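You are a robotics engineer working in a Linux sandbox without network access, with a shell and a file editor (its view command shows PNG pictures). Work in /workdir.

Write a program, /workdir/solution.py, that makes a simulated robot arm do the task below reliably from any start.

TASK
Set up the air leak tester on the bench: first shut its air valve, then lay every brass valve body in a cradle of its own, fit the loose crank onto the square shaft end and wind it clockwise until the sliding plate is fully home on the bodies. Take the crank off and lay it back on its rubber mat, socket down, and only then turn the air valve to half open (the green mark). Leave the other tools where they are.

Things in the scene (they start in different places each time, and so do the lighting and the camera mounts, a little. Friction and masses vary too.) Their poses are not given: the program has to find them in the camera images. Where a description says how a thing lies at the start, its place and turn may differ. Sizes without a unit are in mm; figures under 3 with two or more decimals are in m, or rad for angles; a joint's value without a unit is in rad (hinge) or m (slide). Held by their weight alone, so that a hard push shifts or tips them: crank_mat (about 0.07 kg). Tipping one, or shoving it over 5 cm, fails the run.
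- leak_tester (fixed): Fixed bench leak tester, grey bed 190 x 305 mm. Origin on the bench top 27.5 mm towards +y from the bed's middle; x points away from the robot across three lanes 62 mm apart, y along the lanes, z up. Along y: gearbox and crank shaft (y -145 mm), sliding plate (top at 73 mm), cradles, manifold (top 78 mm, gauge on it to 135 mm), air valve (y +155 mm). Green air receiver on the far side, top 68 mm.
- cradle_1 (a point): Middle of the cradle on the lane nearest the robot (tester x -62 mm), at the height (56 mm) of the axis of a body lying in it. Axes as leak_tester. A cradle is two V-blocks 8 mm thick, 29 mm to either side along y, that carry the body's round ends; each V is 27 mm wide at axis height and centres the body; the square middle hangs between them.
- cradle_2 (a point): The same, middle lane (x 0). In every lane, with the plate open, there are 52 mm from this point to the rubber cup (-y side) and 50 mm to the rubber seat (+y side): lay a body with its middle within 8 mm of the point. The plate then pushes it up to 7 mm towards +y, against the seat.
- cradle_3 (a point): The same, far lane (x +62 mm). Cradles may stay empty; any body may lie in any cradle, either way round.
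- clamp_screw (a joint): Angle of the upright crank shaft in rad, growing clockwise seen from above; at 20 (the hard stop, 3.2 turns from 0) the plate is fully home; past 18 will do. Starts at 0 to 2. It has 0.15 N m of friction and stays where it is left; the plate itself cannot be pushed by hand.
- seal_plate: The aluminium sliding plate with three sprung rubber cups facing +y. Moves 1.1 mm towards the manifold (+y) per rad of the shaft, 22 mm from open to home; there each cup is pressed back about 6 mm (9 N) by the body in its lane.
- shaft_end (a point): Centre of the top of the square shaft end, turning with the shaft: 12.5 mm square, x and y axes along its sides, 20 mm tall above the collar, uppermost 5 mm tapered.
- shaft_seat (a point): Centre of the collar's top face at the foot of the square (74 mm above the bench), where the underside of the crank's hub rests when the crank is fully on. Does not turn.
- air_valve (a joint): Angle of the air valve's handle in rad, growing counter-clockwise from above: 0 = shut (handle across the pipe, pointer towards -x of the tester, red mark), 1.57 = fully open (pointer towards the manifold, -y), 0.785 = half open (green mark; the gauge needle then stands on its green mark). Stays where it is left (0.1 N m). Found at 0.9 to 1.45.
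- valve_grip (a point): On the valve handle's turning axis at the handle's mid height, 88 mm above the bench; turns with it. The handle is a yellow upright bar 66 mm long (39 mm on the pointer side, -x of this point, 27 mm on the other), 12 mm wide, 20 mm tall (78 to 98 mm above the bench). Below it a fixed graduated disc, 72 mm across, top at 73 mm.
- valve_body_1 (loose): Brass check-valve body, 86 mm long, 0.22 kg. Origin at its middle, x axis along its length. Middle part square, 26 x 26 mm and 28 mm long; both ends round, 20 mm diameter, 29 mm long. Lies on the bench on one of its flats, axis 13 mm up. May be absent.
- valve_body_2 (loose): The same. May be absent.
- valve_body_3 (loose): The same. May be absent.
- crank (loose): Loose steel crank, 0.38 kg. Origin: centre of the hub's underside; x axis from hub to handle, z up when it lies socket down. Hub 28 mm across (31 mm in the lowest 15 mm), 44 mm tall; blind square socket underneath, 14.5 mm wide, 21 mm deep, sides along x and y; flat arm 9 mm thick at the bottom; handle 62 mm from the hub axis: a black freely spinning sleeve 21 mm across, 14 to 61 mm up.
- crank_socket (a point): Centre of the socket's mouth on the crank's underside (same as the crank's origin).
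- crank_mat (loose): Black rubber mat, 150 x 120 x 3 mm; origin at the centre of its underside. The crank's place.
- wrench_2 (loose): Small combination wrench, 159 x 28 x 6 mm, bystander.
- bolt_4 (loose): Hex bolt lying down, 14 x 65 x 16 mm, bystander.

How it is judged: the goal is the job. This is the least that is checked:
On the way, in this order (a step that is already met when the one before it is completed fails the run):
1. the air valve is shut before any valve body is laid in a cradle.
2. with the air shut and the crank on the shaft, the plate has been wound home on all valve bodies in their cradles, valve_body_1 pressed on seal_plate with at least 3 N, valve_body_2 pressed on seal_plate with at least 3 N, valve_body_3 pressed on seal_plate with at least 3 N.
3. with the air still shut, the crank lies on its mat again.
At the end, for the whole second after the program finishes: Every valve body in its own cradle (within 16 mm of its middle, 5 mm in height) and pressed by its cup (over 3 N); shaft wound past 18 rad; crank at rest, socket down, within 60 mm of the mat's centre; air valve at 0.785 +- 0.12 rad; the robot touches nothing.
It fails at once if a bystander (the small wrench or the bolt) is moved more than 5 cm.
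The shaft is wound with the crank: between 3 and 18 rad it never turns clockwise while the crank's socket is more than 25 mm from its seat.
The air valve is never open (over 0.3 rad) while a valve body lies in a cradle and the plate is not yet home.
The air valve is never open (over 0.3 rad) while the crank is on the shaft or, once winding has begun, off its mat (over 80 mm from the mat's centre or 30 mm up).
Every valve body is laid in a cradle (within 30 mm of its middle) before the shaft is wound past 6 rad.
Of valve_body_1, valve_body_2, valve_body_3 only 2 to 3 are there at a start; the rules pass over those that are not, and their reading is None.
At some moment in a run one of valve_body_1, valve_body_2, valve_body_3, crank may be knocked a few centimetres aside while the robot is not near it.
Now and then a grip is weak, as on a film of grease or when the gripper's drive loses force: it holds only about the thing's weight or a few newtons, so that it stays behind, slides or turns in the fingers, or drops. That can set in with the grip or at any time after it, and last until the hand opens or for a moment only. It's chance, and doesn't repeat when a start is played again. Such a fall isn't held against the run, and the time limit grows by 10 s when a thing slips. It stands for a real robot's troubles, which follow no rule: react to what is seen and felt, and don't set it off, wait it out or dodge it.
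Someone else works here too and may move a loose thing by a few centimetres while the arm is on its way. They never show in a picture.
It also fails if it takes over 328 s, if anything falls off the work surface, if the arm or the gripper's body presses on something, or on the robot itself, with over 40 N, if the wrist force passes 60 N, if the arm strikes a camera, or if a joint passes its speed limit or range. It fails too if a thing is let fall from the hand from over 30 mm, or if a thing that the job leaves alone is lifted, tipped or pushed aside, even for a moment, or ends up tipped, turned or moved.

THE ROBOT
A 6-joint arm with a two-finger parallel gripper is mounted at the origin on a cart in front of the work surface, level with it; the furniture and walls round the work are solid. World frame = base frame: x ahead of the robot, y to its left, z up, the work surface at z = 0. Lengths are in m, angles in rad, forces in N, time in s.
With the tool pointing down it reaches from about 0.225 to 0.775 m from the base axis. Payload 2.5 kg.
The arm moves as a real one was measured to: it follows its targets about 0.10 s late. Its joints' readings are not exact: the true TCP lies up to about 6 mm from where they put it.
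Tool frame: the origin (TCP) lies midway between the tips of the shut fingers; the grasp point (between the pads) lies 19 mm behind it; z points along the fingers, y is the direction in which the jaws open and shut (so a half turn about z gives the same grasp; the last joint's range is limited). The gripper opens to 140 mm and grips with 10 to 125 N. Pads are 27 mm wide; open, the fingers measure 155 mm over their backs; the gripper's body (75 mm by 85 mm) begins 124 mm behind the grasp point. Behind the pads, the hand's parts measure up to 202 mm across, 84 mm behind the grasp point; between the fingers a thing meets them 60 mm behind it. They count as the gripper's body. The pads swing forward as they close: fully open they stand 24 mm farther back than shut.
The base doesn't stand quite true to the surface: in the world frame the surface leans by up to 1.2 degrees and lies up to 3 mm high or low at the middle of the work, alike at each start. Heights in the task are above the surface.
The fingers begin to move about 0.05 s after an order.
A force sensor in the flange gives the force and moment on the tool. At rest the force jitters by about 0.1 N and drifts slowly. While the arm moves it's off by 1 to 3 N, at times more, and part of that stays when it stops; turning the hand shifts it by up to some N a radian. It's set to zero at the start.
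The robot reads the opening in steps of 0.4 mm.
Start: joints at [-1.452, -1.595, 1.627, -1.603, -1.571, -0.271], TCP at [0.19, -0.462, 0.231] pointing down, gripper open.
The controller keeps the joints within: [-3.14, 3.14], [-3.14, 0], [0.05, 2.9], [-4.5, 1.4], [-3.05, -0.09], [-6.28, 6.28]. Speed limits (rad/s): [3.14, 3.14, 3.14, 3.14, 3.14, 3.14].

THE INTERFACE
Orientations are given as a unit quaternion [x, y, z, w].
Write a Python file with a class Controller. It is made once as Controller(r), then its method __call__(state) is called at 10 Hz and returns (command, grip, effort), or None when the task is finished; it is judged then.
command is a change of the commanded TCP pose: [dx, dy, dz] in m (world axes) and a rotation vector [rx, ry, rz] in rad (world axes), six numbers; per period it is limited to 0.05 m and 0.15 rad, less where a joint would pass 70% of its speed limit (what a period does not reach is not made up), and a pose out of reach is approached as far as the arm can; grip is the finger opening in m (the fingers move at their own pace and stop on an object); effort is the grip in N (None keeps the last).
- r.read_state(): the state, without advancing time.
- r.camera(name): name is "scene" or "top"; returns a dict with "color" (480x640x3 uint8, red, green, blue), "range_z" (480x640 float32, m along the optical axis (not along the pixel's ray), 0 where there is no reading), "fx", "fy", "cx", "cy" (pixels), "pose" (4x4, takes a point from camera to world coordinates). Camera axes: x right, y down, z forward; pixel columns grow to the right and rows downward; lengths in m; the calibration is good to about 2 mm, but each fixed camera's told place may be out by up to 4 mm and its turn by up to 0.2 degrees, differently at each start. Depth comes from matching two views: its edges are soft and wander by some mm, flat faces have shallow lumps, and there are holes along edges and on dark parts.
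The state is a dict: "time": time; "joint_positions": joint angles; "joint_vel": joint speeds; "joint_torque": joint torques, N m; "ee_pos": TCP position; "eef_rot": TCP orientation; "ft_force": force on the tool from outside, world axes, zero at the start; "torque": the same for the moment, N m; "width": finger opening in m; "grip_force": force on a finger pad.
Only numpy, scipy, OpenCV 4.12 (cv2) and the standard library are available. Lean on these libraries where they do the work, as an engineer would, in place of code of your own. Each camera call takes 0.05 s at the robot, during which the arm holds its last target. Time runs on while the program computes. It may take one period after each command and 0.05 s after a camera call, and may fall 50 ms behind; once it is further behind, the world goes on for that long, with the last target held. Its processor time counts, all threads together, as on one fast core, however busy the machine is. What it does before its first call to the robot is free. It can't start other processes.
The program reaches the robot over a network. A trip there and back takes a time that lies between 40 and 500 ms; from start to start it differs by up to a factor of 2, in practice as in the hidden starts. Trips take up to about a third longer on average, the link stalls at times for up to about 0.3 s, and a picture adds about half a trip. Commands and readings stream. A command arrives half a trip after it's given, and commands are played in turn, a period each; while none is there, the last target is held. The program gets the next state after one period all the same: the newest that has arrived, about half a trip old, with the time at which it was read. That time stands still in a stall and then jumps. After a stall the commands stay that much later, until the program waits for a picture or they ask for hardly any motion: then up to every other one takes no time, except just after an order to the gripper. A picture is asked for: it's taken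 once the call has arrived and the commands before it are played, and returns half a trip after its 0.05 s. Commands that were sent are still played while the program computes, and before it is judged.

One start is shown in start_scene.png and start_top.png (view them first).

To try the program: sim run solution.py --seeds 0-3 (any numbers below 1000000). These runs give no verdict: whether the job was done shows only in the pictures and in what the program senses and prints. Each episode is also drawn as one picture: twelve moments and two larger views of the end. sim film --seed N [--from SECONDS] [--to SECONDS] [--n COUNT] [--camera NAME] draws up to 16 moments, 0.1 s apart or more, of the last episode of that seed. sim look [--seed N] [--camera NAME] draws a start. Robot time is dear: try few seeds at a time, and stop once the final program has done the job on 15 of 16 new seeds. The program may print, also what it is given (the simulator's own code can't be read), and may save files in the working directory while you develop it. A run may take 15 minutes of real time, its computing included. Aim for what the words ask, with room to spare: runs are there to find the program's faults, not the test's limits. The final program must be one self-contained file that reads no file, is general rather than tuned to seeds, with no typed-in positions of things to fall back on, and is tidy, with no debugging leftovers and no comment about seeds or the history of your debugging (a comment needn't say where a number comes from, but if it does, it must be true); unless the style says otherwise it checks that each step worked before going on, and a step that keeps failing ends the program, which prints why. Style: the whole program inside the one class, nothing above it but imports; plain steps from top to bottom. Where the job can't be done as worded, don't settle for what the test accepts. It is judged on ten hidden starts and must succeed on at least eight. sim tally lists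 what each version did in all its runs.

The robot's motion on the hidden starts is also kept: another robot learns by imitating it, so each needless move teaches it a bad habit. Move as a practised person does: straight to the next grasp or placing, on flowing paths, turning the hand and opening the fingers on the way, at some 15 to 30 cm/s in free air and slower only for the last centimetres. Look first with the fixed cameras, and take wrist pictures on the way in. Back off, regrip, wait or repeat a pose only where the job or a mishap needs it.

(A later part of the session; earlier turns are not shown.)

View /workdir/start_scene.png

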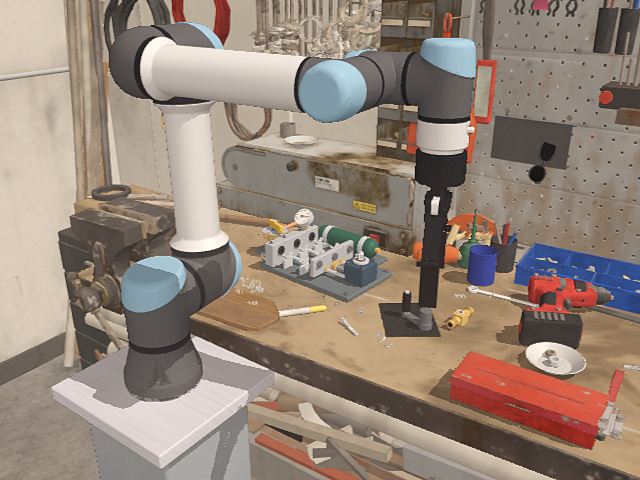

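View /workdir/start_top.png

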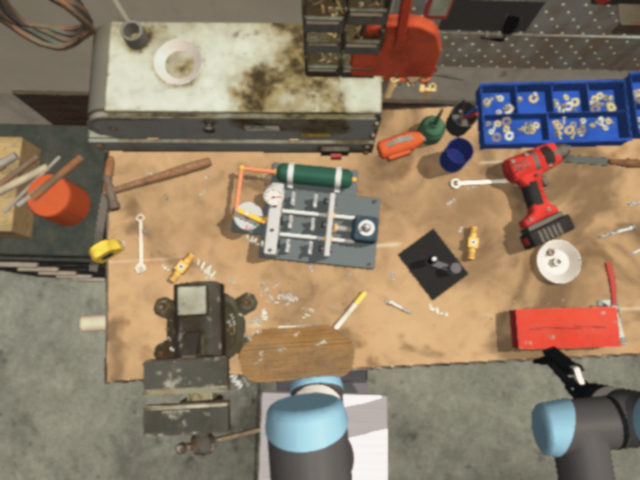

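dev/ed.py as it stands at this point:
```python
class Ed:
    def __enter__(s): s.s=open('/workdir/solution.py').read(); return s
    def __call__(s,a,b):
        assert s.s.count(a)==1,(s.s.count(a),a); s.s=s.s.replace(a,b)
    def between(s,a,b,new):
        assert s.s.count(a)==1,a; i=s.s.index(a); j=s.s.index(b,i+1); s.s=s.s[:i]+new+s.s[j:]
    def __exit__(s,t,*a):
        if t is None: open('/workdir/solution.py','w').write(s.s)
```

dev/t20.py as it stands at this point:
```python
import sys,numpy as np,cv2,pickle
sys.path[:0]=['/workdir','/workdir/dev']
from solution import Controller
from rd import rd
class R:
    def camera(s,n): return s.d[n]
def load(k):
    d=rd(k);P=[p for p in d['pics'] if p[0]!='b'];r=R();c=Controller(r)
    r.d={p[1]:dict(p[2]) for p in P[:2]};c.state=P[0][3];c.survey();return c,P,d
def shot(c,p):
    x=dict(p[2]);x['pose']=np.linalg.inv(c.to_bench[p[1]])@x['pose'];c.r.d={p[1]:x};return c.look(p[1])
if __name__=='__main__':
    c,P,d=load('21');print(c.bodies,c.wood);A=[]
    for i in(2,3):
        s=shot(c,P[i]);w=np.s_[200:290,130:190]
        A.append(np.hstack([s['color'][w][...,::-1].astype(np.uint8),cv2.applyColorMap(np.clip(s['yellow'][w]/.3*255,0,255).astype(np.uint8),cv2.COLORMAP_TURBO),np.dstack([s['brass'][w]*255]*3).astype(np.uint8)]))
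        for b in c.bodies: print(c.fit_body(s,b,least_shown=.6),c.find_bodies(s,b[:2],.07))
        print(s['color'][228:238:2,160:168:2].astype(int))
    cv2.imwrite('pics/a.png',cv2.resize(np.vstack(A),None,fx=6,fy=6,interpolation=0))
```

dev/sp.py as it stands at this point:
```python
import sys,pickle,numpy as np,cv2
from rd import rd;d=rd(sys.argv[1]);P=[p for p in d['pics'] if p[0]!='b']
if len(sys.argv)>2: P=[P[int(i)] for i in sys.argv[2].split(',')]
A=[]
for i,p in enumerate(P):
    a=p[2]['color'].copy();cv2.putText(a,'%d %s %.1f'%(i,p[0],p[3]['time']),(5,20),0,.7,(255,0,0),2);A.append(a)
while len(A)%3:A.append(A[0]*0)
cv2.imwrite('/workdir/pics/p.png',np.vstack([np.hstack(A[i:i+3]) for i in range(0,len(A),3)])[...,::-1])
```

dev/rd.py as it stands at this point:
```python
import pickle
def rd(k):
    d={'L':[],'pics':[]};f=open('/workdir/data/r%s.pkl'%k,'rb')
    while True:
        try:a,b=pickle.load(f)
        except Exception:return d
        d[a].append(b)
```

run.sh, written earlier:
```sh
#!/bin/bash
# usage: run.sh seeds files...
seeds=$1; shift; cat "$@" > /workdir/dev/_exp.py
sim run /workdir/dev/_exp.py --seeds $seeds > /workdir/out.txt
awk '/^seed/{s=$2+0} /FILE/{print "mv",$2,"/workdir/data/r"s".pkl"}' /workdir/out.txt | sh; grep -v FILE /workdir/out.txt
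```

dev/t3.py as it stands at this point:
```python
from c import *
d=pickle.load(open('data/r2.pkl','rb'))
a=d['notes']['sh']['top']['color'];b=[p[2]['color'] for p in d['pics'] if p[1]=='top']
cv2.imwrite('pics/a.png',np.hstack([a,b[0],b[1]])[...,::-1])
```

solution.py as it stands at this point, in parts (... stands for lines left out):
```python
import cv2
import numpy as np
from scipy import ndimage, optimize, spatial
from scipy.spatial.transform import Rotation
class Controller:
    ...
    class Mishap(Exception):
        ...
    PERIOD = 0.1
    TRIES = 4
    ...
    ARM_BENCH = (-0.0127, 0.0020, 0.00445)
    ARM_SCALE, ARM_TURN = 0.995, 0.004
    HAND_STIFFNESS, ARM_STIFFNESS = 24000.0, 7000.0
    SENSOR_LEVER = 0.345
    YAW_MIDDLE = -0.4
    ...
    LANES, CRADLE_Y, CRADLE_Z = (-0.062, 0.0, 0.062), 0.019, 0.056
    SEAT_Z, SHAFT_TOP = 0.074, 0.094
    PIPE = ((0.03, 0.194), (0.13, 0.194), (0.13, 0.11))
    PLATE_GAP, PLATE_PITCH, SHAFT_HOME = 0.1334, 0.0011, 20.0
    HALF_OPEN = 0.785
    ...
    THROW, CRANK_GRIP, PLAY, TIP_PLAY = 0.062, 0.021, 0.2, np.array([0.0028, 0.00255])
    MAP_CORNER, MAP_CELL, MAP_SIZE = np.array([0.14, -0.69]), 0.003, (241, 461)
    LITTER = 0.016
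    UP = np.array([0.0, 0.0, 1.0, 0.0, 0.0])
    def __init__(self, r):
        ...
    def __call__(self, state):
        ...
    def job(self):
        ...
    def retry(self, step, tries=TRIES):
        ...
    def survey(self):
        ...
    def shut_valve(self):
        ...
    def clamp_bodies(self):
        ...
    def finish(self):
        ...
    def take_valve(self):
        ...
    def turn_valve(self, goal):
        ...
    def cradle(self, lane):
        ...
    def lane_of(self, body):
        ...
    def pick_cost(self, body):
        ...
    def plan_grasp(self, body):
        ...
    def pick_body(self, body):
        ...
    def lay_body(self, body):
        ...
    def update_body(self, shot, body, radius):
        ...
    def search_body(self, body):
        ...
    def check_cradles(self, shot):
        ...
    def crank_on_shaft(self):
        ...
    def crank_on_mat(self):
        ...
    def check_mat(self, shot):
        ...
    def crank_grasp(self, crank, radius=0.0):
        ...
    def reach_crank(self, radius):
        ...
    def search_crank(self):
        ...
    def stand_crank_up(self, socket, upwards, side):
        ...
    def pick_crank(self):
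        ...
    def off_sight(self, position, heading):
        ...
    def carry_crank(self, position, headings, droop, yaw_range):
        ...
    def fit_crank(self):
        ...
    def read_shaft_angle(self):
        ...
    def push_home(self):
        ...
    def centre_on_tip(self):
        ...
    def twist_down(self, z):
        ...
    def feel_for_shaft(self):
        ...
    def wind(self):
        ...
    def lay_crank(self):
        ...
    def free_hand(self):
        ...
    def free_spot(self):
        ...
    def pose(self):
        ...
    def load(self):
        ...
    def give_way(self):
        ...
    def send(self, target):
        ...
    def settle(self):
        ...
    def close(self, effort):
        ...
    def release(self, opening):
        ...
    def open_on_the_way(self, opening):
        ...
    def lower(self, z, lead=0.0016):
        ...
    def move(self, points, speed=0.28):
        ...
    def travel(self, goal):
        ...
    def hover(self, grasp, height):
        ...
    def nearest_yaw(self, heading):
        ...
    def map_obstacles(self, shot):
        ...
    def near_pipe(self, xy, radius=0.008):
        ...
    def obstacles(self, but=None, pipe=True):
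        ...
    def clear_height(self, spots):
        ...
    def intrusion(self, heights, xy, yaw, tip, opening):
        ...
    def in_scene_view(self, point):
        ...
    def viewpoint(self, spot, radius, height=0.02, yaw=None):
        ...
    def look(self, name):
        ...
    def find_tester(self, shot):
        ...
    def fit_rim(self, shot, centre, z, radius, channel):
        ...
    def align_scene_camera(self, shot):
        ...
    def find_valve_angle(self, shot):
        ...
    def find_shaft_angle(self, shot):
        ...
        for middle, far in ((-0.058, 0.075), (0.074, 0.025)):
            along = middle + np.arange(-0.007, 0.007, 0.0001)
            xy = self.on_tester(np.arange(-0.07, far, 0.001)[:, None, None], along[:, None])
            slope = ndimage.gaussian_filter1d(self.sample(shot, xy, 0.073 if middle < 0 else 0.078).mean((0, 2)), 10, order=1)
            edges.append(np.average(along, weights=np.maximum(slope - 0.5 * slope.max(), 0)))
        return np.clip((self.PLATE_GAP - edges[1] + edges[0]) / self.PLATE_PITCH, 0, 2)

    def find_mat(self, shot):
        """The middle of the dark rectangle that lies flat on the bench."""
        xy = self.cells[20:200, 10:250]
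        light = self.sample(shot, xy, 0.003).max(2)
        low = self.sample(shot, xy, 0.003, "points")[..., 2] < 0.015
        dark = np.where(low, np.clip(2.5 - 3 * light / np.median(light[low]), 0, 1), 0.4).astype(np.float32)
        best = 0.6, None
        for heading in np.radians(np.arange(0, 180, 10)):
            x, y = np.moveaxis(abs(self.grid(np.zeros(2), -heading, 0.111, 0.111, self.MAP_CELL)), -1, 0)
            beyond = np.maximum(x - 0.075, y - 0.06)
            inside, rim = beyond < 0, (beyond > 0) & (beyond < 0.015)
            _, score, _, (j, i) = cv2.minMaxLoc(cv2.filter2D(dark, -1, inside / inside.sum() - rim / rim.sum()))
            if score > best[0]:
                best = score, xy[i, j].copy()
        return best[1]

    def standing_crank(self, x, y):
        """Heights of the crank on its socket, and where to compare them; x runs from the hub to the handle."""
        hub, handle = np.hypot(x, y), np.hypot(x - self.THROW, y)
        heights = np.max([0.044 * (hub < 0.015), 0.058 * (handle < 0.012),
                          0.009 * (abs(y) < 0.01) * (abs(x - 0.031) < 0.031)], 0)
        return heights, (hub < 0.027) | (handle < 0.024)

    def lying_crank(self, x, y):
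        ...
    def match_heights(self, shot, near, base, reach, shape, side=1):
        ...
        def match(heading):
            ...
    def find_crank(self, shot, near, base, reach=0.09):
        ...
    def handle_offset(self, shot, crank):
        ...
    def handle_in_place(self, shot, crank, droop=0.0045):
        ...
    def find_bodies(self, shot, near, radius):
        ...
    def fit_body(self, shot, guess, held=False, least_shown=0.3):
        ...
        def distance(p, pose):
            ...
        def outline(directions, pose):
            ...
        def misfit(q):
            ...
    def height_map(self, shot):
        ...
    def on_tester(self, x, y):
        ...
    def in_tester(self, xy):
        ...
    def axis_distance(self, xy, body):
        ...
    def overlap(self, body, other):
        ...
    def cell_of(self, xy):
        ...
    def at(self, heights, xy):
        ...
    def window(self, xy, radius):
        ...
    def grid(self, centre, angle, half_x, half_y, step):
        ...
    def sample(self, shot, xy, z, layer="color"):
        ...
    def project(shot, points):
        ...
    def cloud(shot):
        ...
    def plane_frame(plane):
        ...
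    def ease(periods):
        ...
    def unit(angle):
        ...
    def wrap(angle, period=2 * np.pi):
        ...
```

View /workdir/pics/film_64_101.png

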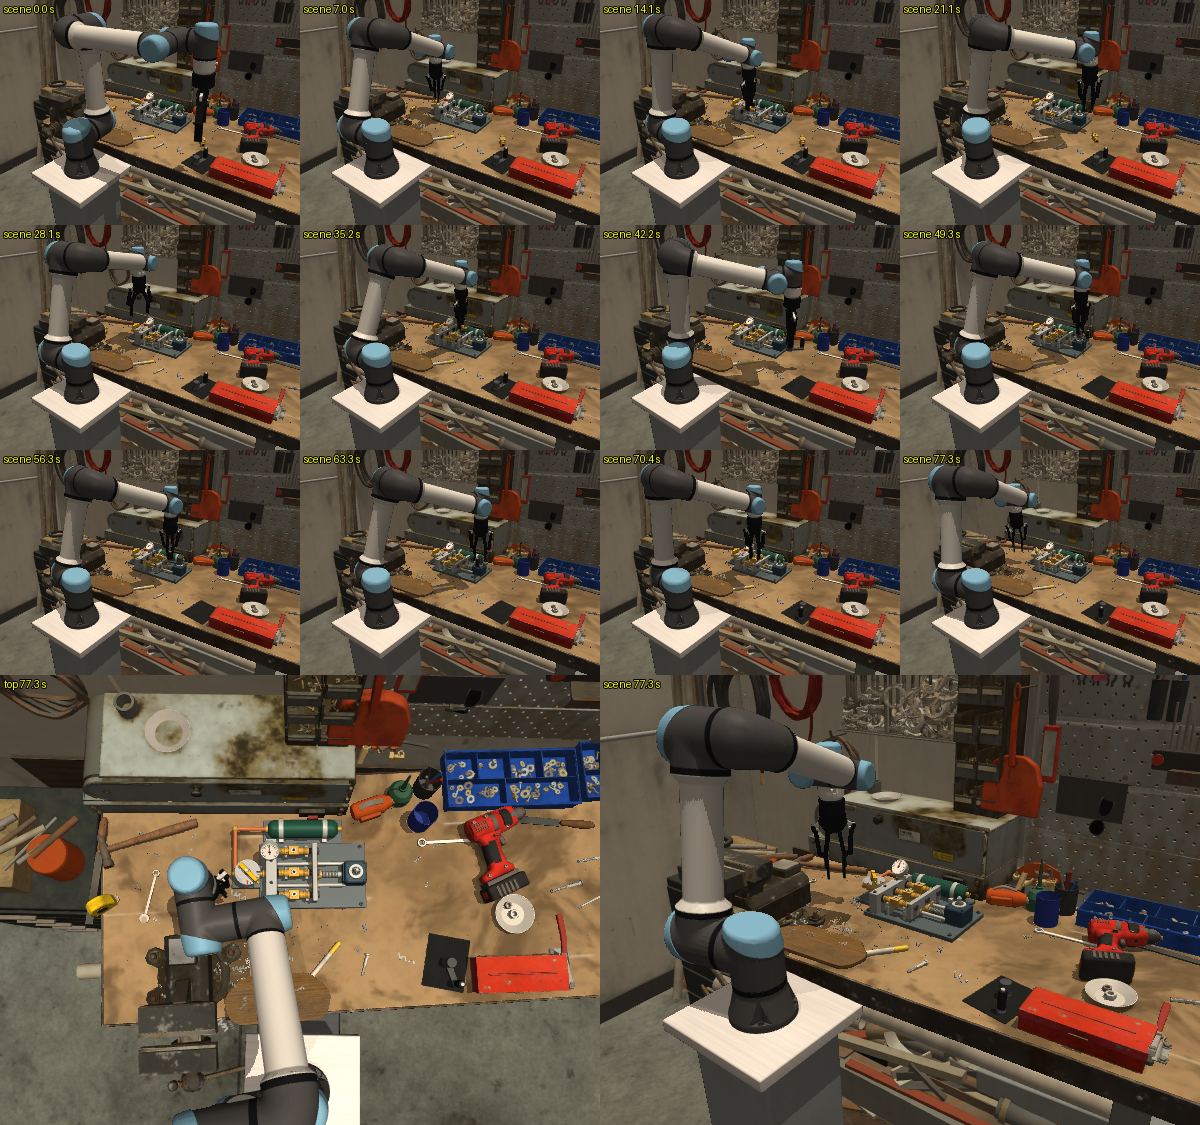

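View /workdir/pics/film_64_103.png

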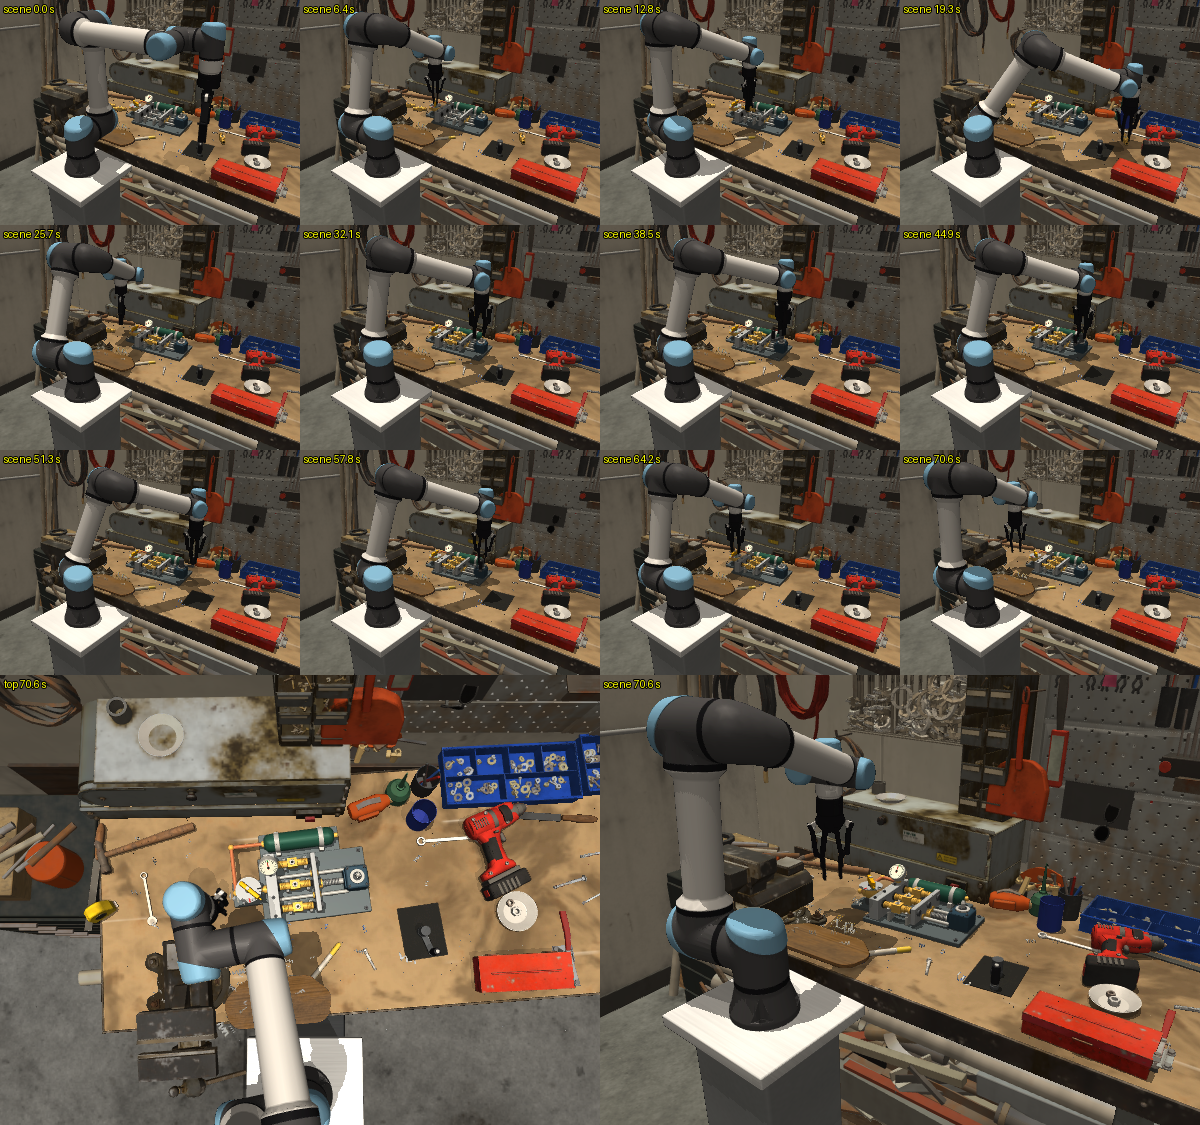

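```bash
cd /workdir/dev; cat > x1.py <<'EOF'
from ed import Ed
with Ed() as e:
    e('''        yield from self.carry_crank(np.array([*self.mat, 0.03]), np.arange(0, 2 * np.pi, 0.05), droop=0.012, yaw_range=5.5)
''','''        """Lay the hub on the middle of the mat, with the handle clear of whatever stands beside it."""
        headings = np.arange(0, 2 * np.pi, 0.05)
        handles = self.mat + self.THROW * self.unit(headings)
        tallest = self.at(self.ground, handles[:, None, None] + self.grid(np.zeros(2), 0, 0.018, 0.018, 0.003)).max((1, 2))
        headings = headings[tallest <= max(0.011, np.median(tallest))]
        yield from self.carry_crank(np.array([*self.mat, 0.03]), headings, droop=0.012, yaw_range=5.5)
''')
EOF
python3 x1.py; cd ..; cat > dev/t23.py <<'EOF'
from t20 import *
for k in (0,1,2,3,4,5,6,7,20,21,22,23,100,101,102,103):
    c,P,d=load(k);h=np.arange(0,2*np.pi,.05);H=c.mat+c.THROW*c.unit(h)
    t=c.at(c.ground,H[:,None,None]+c.grid(np.zeros(2),0,.018,.018,.003)).max((1,2));print(k,(t<=.011).mean().round(2),t.max().round(3))
EOF
python3 dev/t23.py | tr '\n' ';'; sim run solution.py --seeds 200-203
```

```text
0 0.76 0.065;1 1.0 0.009;2 0.76 0.016;3 0.78 0.016;4 0.9 0.016;5 0.87 0.016;6 0.91 0.016;7 1.0 0.009;20 0.88 0.016;21 1.0 0.006;22 0.9 0.016;23 1.0 0.007;100 0.84 0.016;101 0.63 0.1;102 0.83 0.016;103 0.9 0.016;seed 200: ran (64.01 s, 0.28 s of it while the program computed)
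  peaks (forces smoothed over 0.04 s; joint_speed as a share of its limit): {'wrist_N': 34.19, 'joint_speed': 0.38}
  printed:
    11.0 s: the thing in the fingers was lost
    Done: bodies clamped, crank on its mat, air half open.
seed 201: ran (70.73 s, 0.34 s of it while the program computed)
  peaks (forces smoothed over 0.04 s; joint_speed as a share of its limit): {'wrist_N': 18.61, 'joint_speed': 0.39}; upsets: ['valve_body_3 knocked at 17.7 s']
  printed:
    Done: bodies clamped, crank on its mat, air half open.
seed 202: ran (75.13 s, 0.42 s of it while the program computed)
  peaks (forces smoothed over 0.04 s; joint_speed as a share of its limit): {'wrist_N': 23.23, 'joint_speed': 0.37}; upsets: ['valve_body_1 knocked at 32.6 s']
  printed:
    11.8 s: the thing in the fingers was lost
    Done: bodies clamped, crank on its mat, air half open.
seed 203: ran (1.94 s, 0.16 s of it while the program computed)
  peaks (forces smoothed over 0.04 s; joint_speed as a share of its limit): {'wrist_N': 0.02, 'joint_speed': 0.0}
  printed:
    Stopped: saw 2 valve bodies and no mat
seed 200 drawn, picture: /workdir/pics/film_68_200.png
seed 201 drawn, picture: /workdir/pics/film_68_201.png
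seed 202 drawn, picture: /workdir/pics/film_68_202.png
4 run
```

```bash
cd /workdir; cat dev/grab.py; cat dev/c.py | head -20; sim look --seed 203 --camera top; dev/run.sh 203 solution.py dev/log.py >/dev/null; cd dev; python3 sp.py 203
```

View /workdir/pics/p.png

```text
import numpy as np, pickle, time, os
class Controller:
    def __init__(s,r):
        s.r=r
    def __call__(s,st):
        d={'state':st}
        for n in ('top','scene'):
            d[n]=[s.r.camera(n) for i in range(2)]
        f='/workdir/data/t%d_%d.pkl'%(os.getpid(),time.time())
        print('FILE',f,s.r.read_state()['time'])
        pickle.dump(d,open(f,'wb'))
        return None
import pickle,glob,numpy as np,cv2
np.set_printoptions(precision=4,suppress=True,linewidth=160)
def load(k): return pickle.load(open('/workdir/data/s%d.pkl'%k,'rb'))
def cloud(x):
    v,u=np.mgrid[:480,:640];z=x['range_z']
    P=np.stack([(u-x['cx'])/x['fx']*z,(v-x['cy'])/x['fy']*z,z],-1)@x['pose'][:3,:3].T+x['pose'][:3,3]
    P[z==0]=np.nan
    return P
def proj(x,P):
    q=(P-x['pose'][:3,3])@x['pose'][:3,:3]
    return np.stack([q[...,0]/q[...,2]*x['fx']+x['cx'],q[...,1]/q[...,2]*x['fy']+x['cy']],-1)
def plane(x):
    P=cloud(x).reshape(-1,3);P=P[(abs(P[:,0]-.48)<.2)&(abs(P[:,1])<.5)&(abs(P[:,2])<.02)]
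    A=np.c_[P[:,0]-.5,P[:,1],np.ones(len(P))];m=np.ones(len(P),bool)
    for t in(.012,.008,.007,.006,.006,.006):
        c=np.linalg.lstsq(A[m],P[m,2],rcond=None)[0];m=abs(A@c-P[:,2])<t
    return c
from scipy import ndimage as ni, optimize as so
def bz(c,x,y): return c[0]*(x-.5)+c[1]*y+c[2]
def sample(x,P,img=None):
picture: /workdir/pics/look_1.png
```

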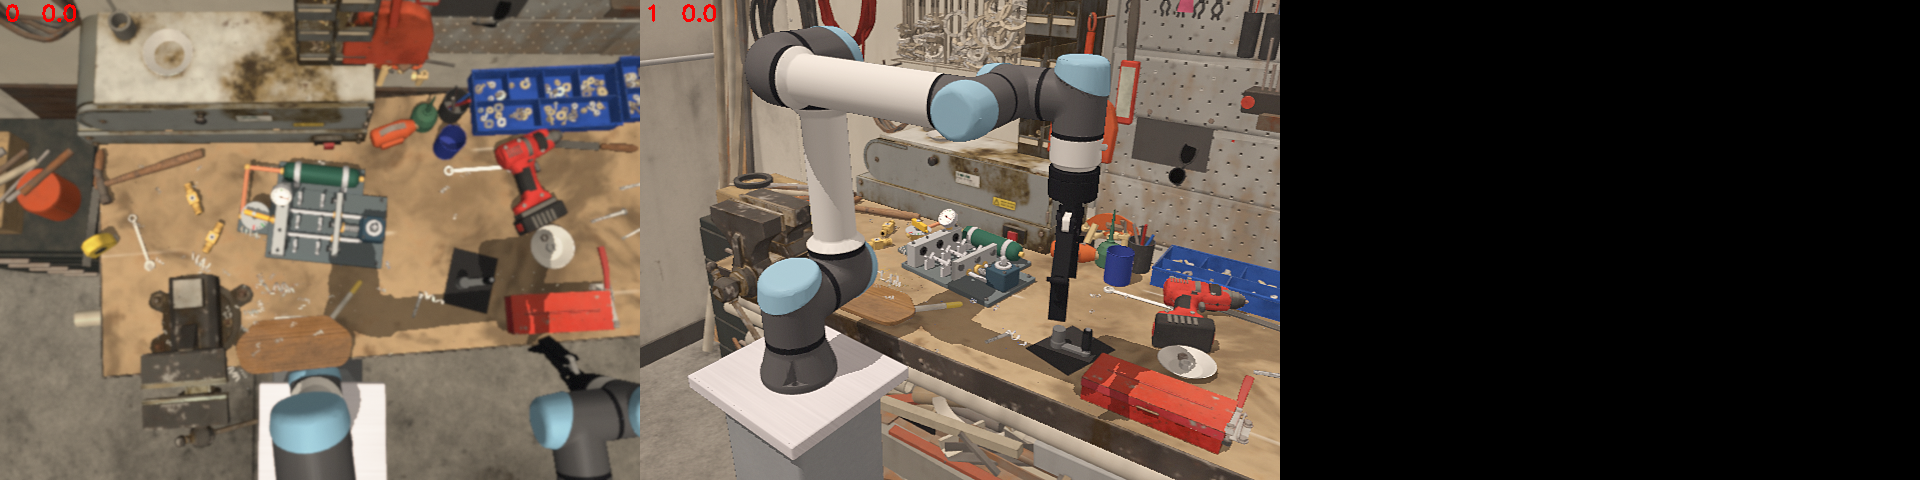

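```bash
cd /workdir; sim run dev/grab.py --seeds 300-323 > out.txt; awk '/^seed/{s=$2+0} /FILE/{print "mv",$2,"/workdir/data/s"s".pkl"}' out.txt | sh; cat > dev/t24.py <<'EOF'
import sys,glob,re,pickle,numpy as np,cv2
sys.path[:0]=['/workdir','/workdir/dev']
from solution import Controller
from rd import rd
np.set_printoptions(precision=3,suppress=True,linewidth=200)
class R:
    def camera(s,n): return dict(s.d[n])
def starts():
    for k in list(range(20))+list(range(300,324)):
        d=pickle.load(open('data/s%d.pkl'%k,'rb'));yield k,{n:d[n][0] for n in('top','scene')},d['state']
    for k in (20,21,22,23,100,101,102,103,203):
        P=[p for p in rd(k)['pics'] if p[0]!='b'];yield k,{p[1]:p[2] for p in P[:2]},P[0][3]
def mat(s,shot,new):
        xy = s.cells[20:200, 10:250]
        light = s.sample(shot, xy, 0.003).max(2)
        low = s.sample(shot, xy, 0.003, "points")[..., 2] < 0.015
        d=np.clip(2.5 - 3 * light / np.median(light[low]), 0, 1)
        if new: d=d*np.clip(-s.sample(shot, xy, 0.003, "yellow")/.08,0,1)
        dark = np.where(low, d, 0.4).astype(np.float32)
        S=[]
        for heading in np.radians(np.arange(0, 180, 10)):
            x, y = np.moveaxis(abs(s.grid(np.zeros(2), -heading, 0.111, 0.111, s.MAP_CELL)), -1, 0)
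            beyond = np.maximum(x - 0.075, y - 0.06)
            inside, rim = beyond < 0, (beyond > 0) & (beyond < 0.015)
            S.append(cv2.filter2D(dark, -1, inside / inside.sum() - rim / rim.sum()))
        S=np.max(S,0);p=xy.reshape(-1,2)[S.argmax()]
        return round(float(S.max()),2),round(float(S[np.linalg.norm(xy-p,axis=2)>.1].max()),2),p
if __name__=='__main__':
  for k,d,st in starts():
    r=R();r.d=d;c=Controller(r);c.state=st;err=''
    try:c.survey()
    except c.Mishap as e: err=str(e)
    T=c.look('top');a,b=mat(c,T,0),mat(c,T,1)
    cr=c.match_heights(T,b[2],.003,.09,c.standing_crank)
    print(k,err,a[:2],b[:2],((a[2]-b[2])*1000).round(),'crank %.2f'%cr[0],'%.3f'%np.linalg.norm(cr[1]-b[2]),[round(float(c.fit_body(T,x)[1]),2) for x in c.bodies],'%.2f'%c.valve_angle)
EOF
python3 dev/t24.py
```

```text
0  (0.84, 0.23) (0.86, 0.27) [0. 0.] crank 0.83 0.015 [1.0, 1.0] 1.10
1  (0.89, 0.27) (0.89, 0.28) [0. 0.] crank 0.87 0.012 [1.0, 0.95, 0.96] 1.13
2  (0.8, 0.26) (0.8, 0.27) [0. 0.] crank 0.90 0.034 [1.0, 1.0, 1.0] 1.30
3  (0.8, 0.28) (0.81, 0.29) [0. 0.] crank 0.85 0.043 [1.0, 0.97] 1.12
4  (0.9, 0.29) (0.89, 0.28) [0. 0.] crank 0.87 0.009 [1.0, 0.94] 1.10
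5  (0.8, 0.3) (0.81, 0.29) [0. 0.] crank 0.84 0.017 [1.0, 1.0] 1.09
6  (0.83, 0.29) (0.84, 0.32) [0. 0.] crank 0.82 0.015 [1.0, 1.0, 0.97] 1.23
7  (0.88, 0.28) (0.85, 0.29) [0. 0.] crank 0.89 0.049 [1.0, 0.95, 0.94] 1.37
8  (0.86, 0.27) (0.85, 0.31) [0. 0.] crank 0.87 0.008 [1.0, 0.94] 1.11
9  (0.82, 0.28) (0.83, 0.32) [0. 0.] crank 0.85 0.037 [1.0, 1.0] 1.38
10  (0.84, 0.28) (0.83, 0.27) [ 0. -3.] crank 0.89 0.012 [1.0, 1.0] 0.95
11  (0.85, 0.3) (0.86, 0.28) [0. 0.] crank 0.85 0.003 [1.0, 1.0, 1.0] 1.38
12  (0.81, 0.27) (0.81, 0.27) [0. 0.] crank 0.83 0.012 [1.0, 1.0, 0.96] 1.01
13  (0.83, 0.26) (0.82, 0.28) [0. 0.] crank 0.86 0.030 [1.0, 1.0] 1.40
14  (0.86, 0.32) (0.83, 0.27) [0. 0.] crank 0.90 0.043 [1.0, 1.0, 1.0] 1.19
15  (0.84, 0.27) (0.65, 0.28) [0. 0.] crank 0.88 0.038 [1.0, 1.0] 0.97
16  (0.84, 0.26) (0.84, 0.25) [0. 3.] crank 0.88 0.015 [1.0, 1.0] 0.90
17  (0.85, 0.26) (0.8, 0.27) [0. 0.] crank 0.91 0.011 [1.0, 1.0, 0.97] 1.09
18  (0.82, 0.24) (0.84, 0.25) [0. 0.] crank 0.84 0.027 [1.0, 1.0] 1.21
19  (0.81, 0.28) (0.81, 0.27) [0. 0.] crank 0.84 0.030 [1.0, 1.0] 1.28
300  (0.79, 0.25) (0.82, 0.27) [0. 0.] crank 0.82 0.007 [1.0, 0.98] 1.34
301  (0.84, 0.3) (0.86, 0.26) [0. 0.] crank 0.90 0.045 [1.0, 1.0] 1.31
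302  (0.84, 0.33) (0.83, 0.4) [0. 0.] crank 0.93 0.048 [1.0, 0.96] 1.02
303  (0.88, 0.26) (0.86, 0.26) [0. 0.] crank 0.86 0.044 [1.0, 1.0, 1.0] 0.94
304  (0.84, 0.27) (0.81, 0.26) [0. 3.] crank 0.82 0.036 [1.0, 0.99] 1.31
305  (0.86, 0.25) (0.83, 0.27) [0. 0.] crank 0.85 0.030 [1.0, 0.98, 0.95] 1.22
306  (0.82, 0.24) (0.79, 0.27) [0. 0.] crank 0.89 0.047 [1.0, 1.0] 1.35
307  (0.81, 0.24) (0.77, 0.27) [0. 0.] crank 0.86 0.027 [0.99, 0.98, 0.98] 0.95
308  (0.86, 0.23) (0.85, 0.28) [0. 0.] crank 0.83 0.011 [1.0, 1.0, 1.0] 0.93
309  (0.89, 0.28) (0.87, 0.27) [0. 3.] crank 0.91 0.036 [1.0, 1.0, 0.95] 1.25
310  (0.84, 0.3) (0.85, 0.27) [0. 3.] crank 0.89 0.008 [1.0, 0.98, 0.97] 1.02
311  (0.88, 0.28) (0.84, 0.27) [0. 0.] crank 0.91 0.040 [1.0, 1.0, 1.0] 1.33
312  (0.84, 0.24) (0.83, 0.27) [0. 0.] crank 0.88 0.011 [1.0, 0.97, 0.95] 1.02
313  (0.83, 0.25) (0.84, 0.27) [3. 0.] crank 0.89 0.043 [1.0, 0.97, 0.96] 1.07
314  (0.87, 0.23) (0.86, 0.27) [3. 0.] crank 0.82 0.007 [1.0, 1.0, 1.0] 1.04
315  (0.85, 0.3) (0.81, 0.28) [3. 0.] crank 0.86 0.054 [1.0, 0.92] 1.28
316  (0.85, 0.28) (0.83, 0.26) [0. 0.] crank 0.90 0.050 [1.0, 1.0] 1.33
317  (0.83, 0.24) (0.77, 0.28) [0. 0.] crank 0.87 0.031 [1.0, 0.91] 1.08
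318  (0.83, 0.24) (0.82, 0.27) [0. 0.] crank 0.85 0.006 [0.99, 0.98] 1.18
319  (0.86, 0.26) (0.83, 0.28) [0. 0.] crank 0.91 0.036 [1.0, 1.0, 0.99] 1.08
320  (0.87, 0.34) (0.85, 0.33) [3. 0.] crank 0.87 0.015 [1.0, 0.92, 0.91] 1.08
321  (0.83, 0.25) (0.81, 0.27) [0. 0.] crank 0.88 0.015 [1.0, 0.95] 1.38
322  (0.8, 0.26) (0.83, 0.28) [0. 0.] crank 0.84 0.015 [1.0, 0.99, 0.95] 0.98
323  (0.85, 0.26) (0.84, 0.26) [0. 0.] crank 0.84 0.041 [1.0, 0.99] 1.27
20  (0.8, 0.36) (0.45, 0.27) [0. 0.] crank 0.90 0.044 [1.0, 0.99] 0.93
21  (0.86, 0.27) (0.85, 0.25) [0. 0.] crank 0.84 0.009 [1.0, 0.99] 1.41
22  (0.87, 0.31) (0.87, 0.32) [0. 3.] crank 0.81 0.011 [1.0, 1.0] 1.44
23  (0.79, 0.3) (0.85, 0.34) [0. 0.] crank 0.88 0.036 [1.0, 0.99, 0.97] 1.37
100  (0.83, 0.24) (0.64, 0.26) [0. 0.] crank 0.86 0.015 [1.0, 1.0, 1.0] 1.20
101  (0.76, 0.27) (0.84, 0.26) [0. 0.] crank 0.86 0.041 [1.0, 1.0, 1.0] 1.39
102  (0.88, 0.27) (0.86, 0.28) [0. 0.] crank 0.91 0.032 [1.0, 1.0, 1.0] 1.13
103  (0.87, 0.3) (0.85, 0.29) [0. 0.] crank 0.84 0.012 [1.0, 1.0, 1.0] 0.96
203 saw 2 valve bodies and no mat (0.56, 0.3) (0.8, 0.36) [0. 0.] crank 0.88 0.028 [1.0, 1.0] 1.38
```

```bash
cd /workdir/dev; cat > x1.py <<'EOF'
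from ed import Ed
with Ed() as e:
    e.between("    def find_mat(self","    def standing_crank",'''    def find_mat(self, shot):
        """The middle of the dark rectangle that lies flat on the bench. Among shadows, its grey tells it apart."""
        xy = self.cells[20:200, 10:250]
        light = self.sample(shot, xy, 0.003).max(2)
        low = self.sample(shot, xy, 0.003, "points")[..., 2] < 0.015
        dark = np.clip(2.5 - 3 * light / np.median(light[low]), 0, 1)
        grey = np.clip(-self.sample(shot, xy, 0.003, "yellow") / 0.08, 0, 1)
        likeness = np.where(low[..., None], np.dstack([dark, dark * grey]), 0.4).astype(np.float32)
        best = 0.55, None
        for heading in np.radians(np.arange(0, 180, 10)):
            x, y = np.moveaxis(abs(self.grid(np.zeros(2), -heading, 0.111, 0.111, self.MAP_CELL)), -1, 0)
            beyond = np.maximum(x - 0.075, y - 0.06)
            inside, rim = beyond < 0, (beyond > 0) & (beyond < 0.015)
            _, score, _, (j, i) = cv2.minMaxLoc(cv2.filter2D(likeness, -1, inside / inside.sum() - rim / rim.sum()).max(2))
            if score > best[0]:
                best = score, xy[i, j].copy()
        return best[1]

''')
EOF
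python3 x1.py; cd ..; cat > dev/t25.py <<'EOF'
from t24 import *
A=[]
for k,d,st in starts():
    r=R();r.d=d;c=Controller(r);c.state=st;c.survey()
    if k<200: continue
    T=c.look('top');a=T['color'].astype(np.uint8).copy();pp=lambda p:tuple(np.rint(c.project(T,np.array(p))).astype(int).tolist())
    for b in c.bodies: cv2.circle(a,pp(b[:3]),22,(255,0,255),1)
    cv2.line(a,pp(c.crank[:3]+[0,0,.04]),pp([*(c.crank[:2]+.062*c.unit(c.crank[3])),.06]),(0,255,0),1);cv2.circle(a,pp([*c.mat,0]),3,(0,255,255),1)
    cv2.circle(a,pp([*c.shaft,.074]),3,(255,0,0),1);cv2.line(a,pp([*c.valve,.09]),pp([*(c.valve+.06*c.unit(c.yaw+np.pi+c.valve_angle)),.09]),(255,0,0),1)
    a=a[140:340,110:550].copy();cv2.putText(a,str(k),(2,14),0,.5,(255,255,255),2);A.append(a)
while len(A)%4:A.append(A[0]*0)
cv2.imwrite('pics/a.png',np.vstack([np.hstack(A[i:i+4]) for i in range(0,len(A),4)])[...,::-1])
EOF
python3 dev/t25.py
```

View /workdir/pics/a.png

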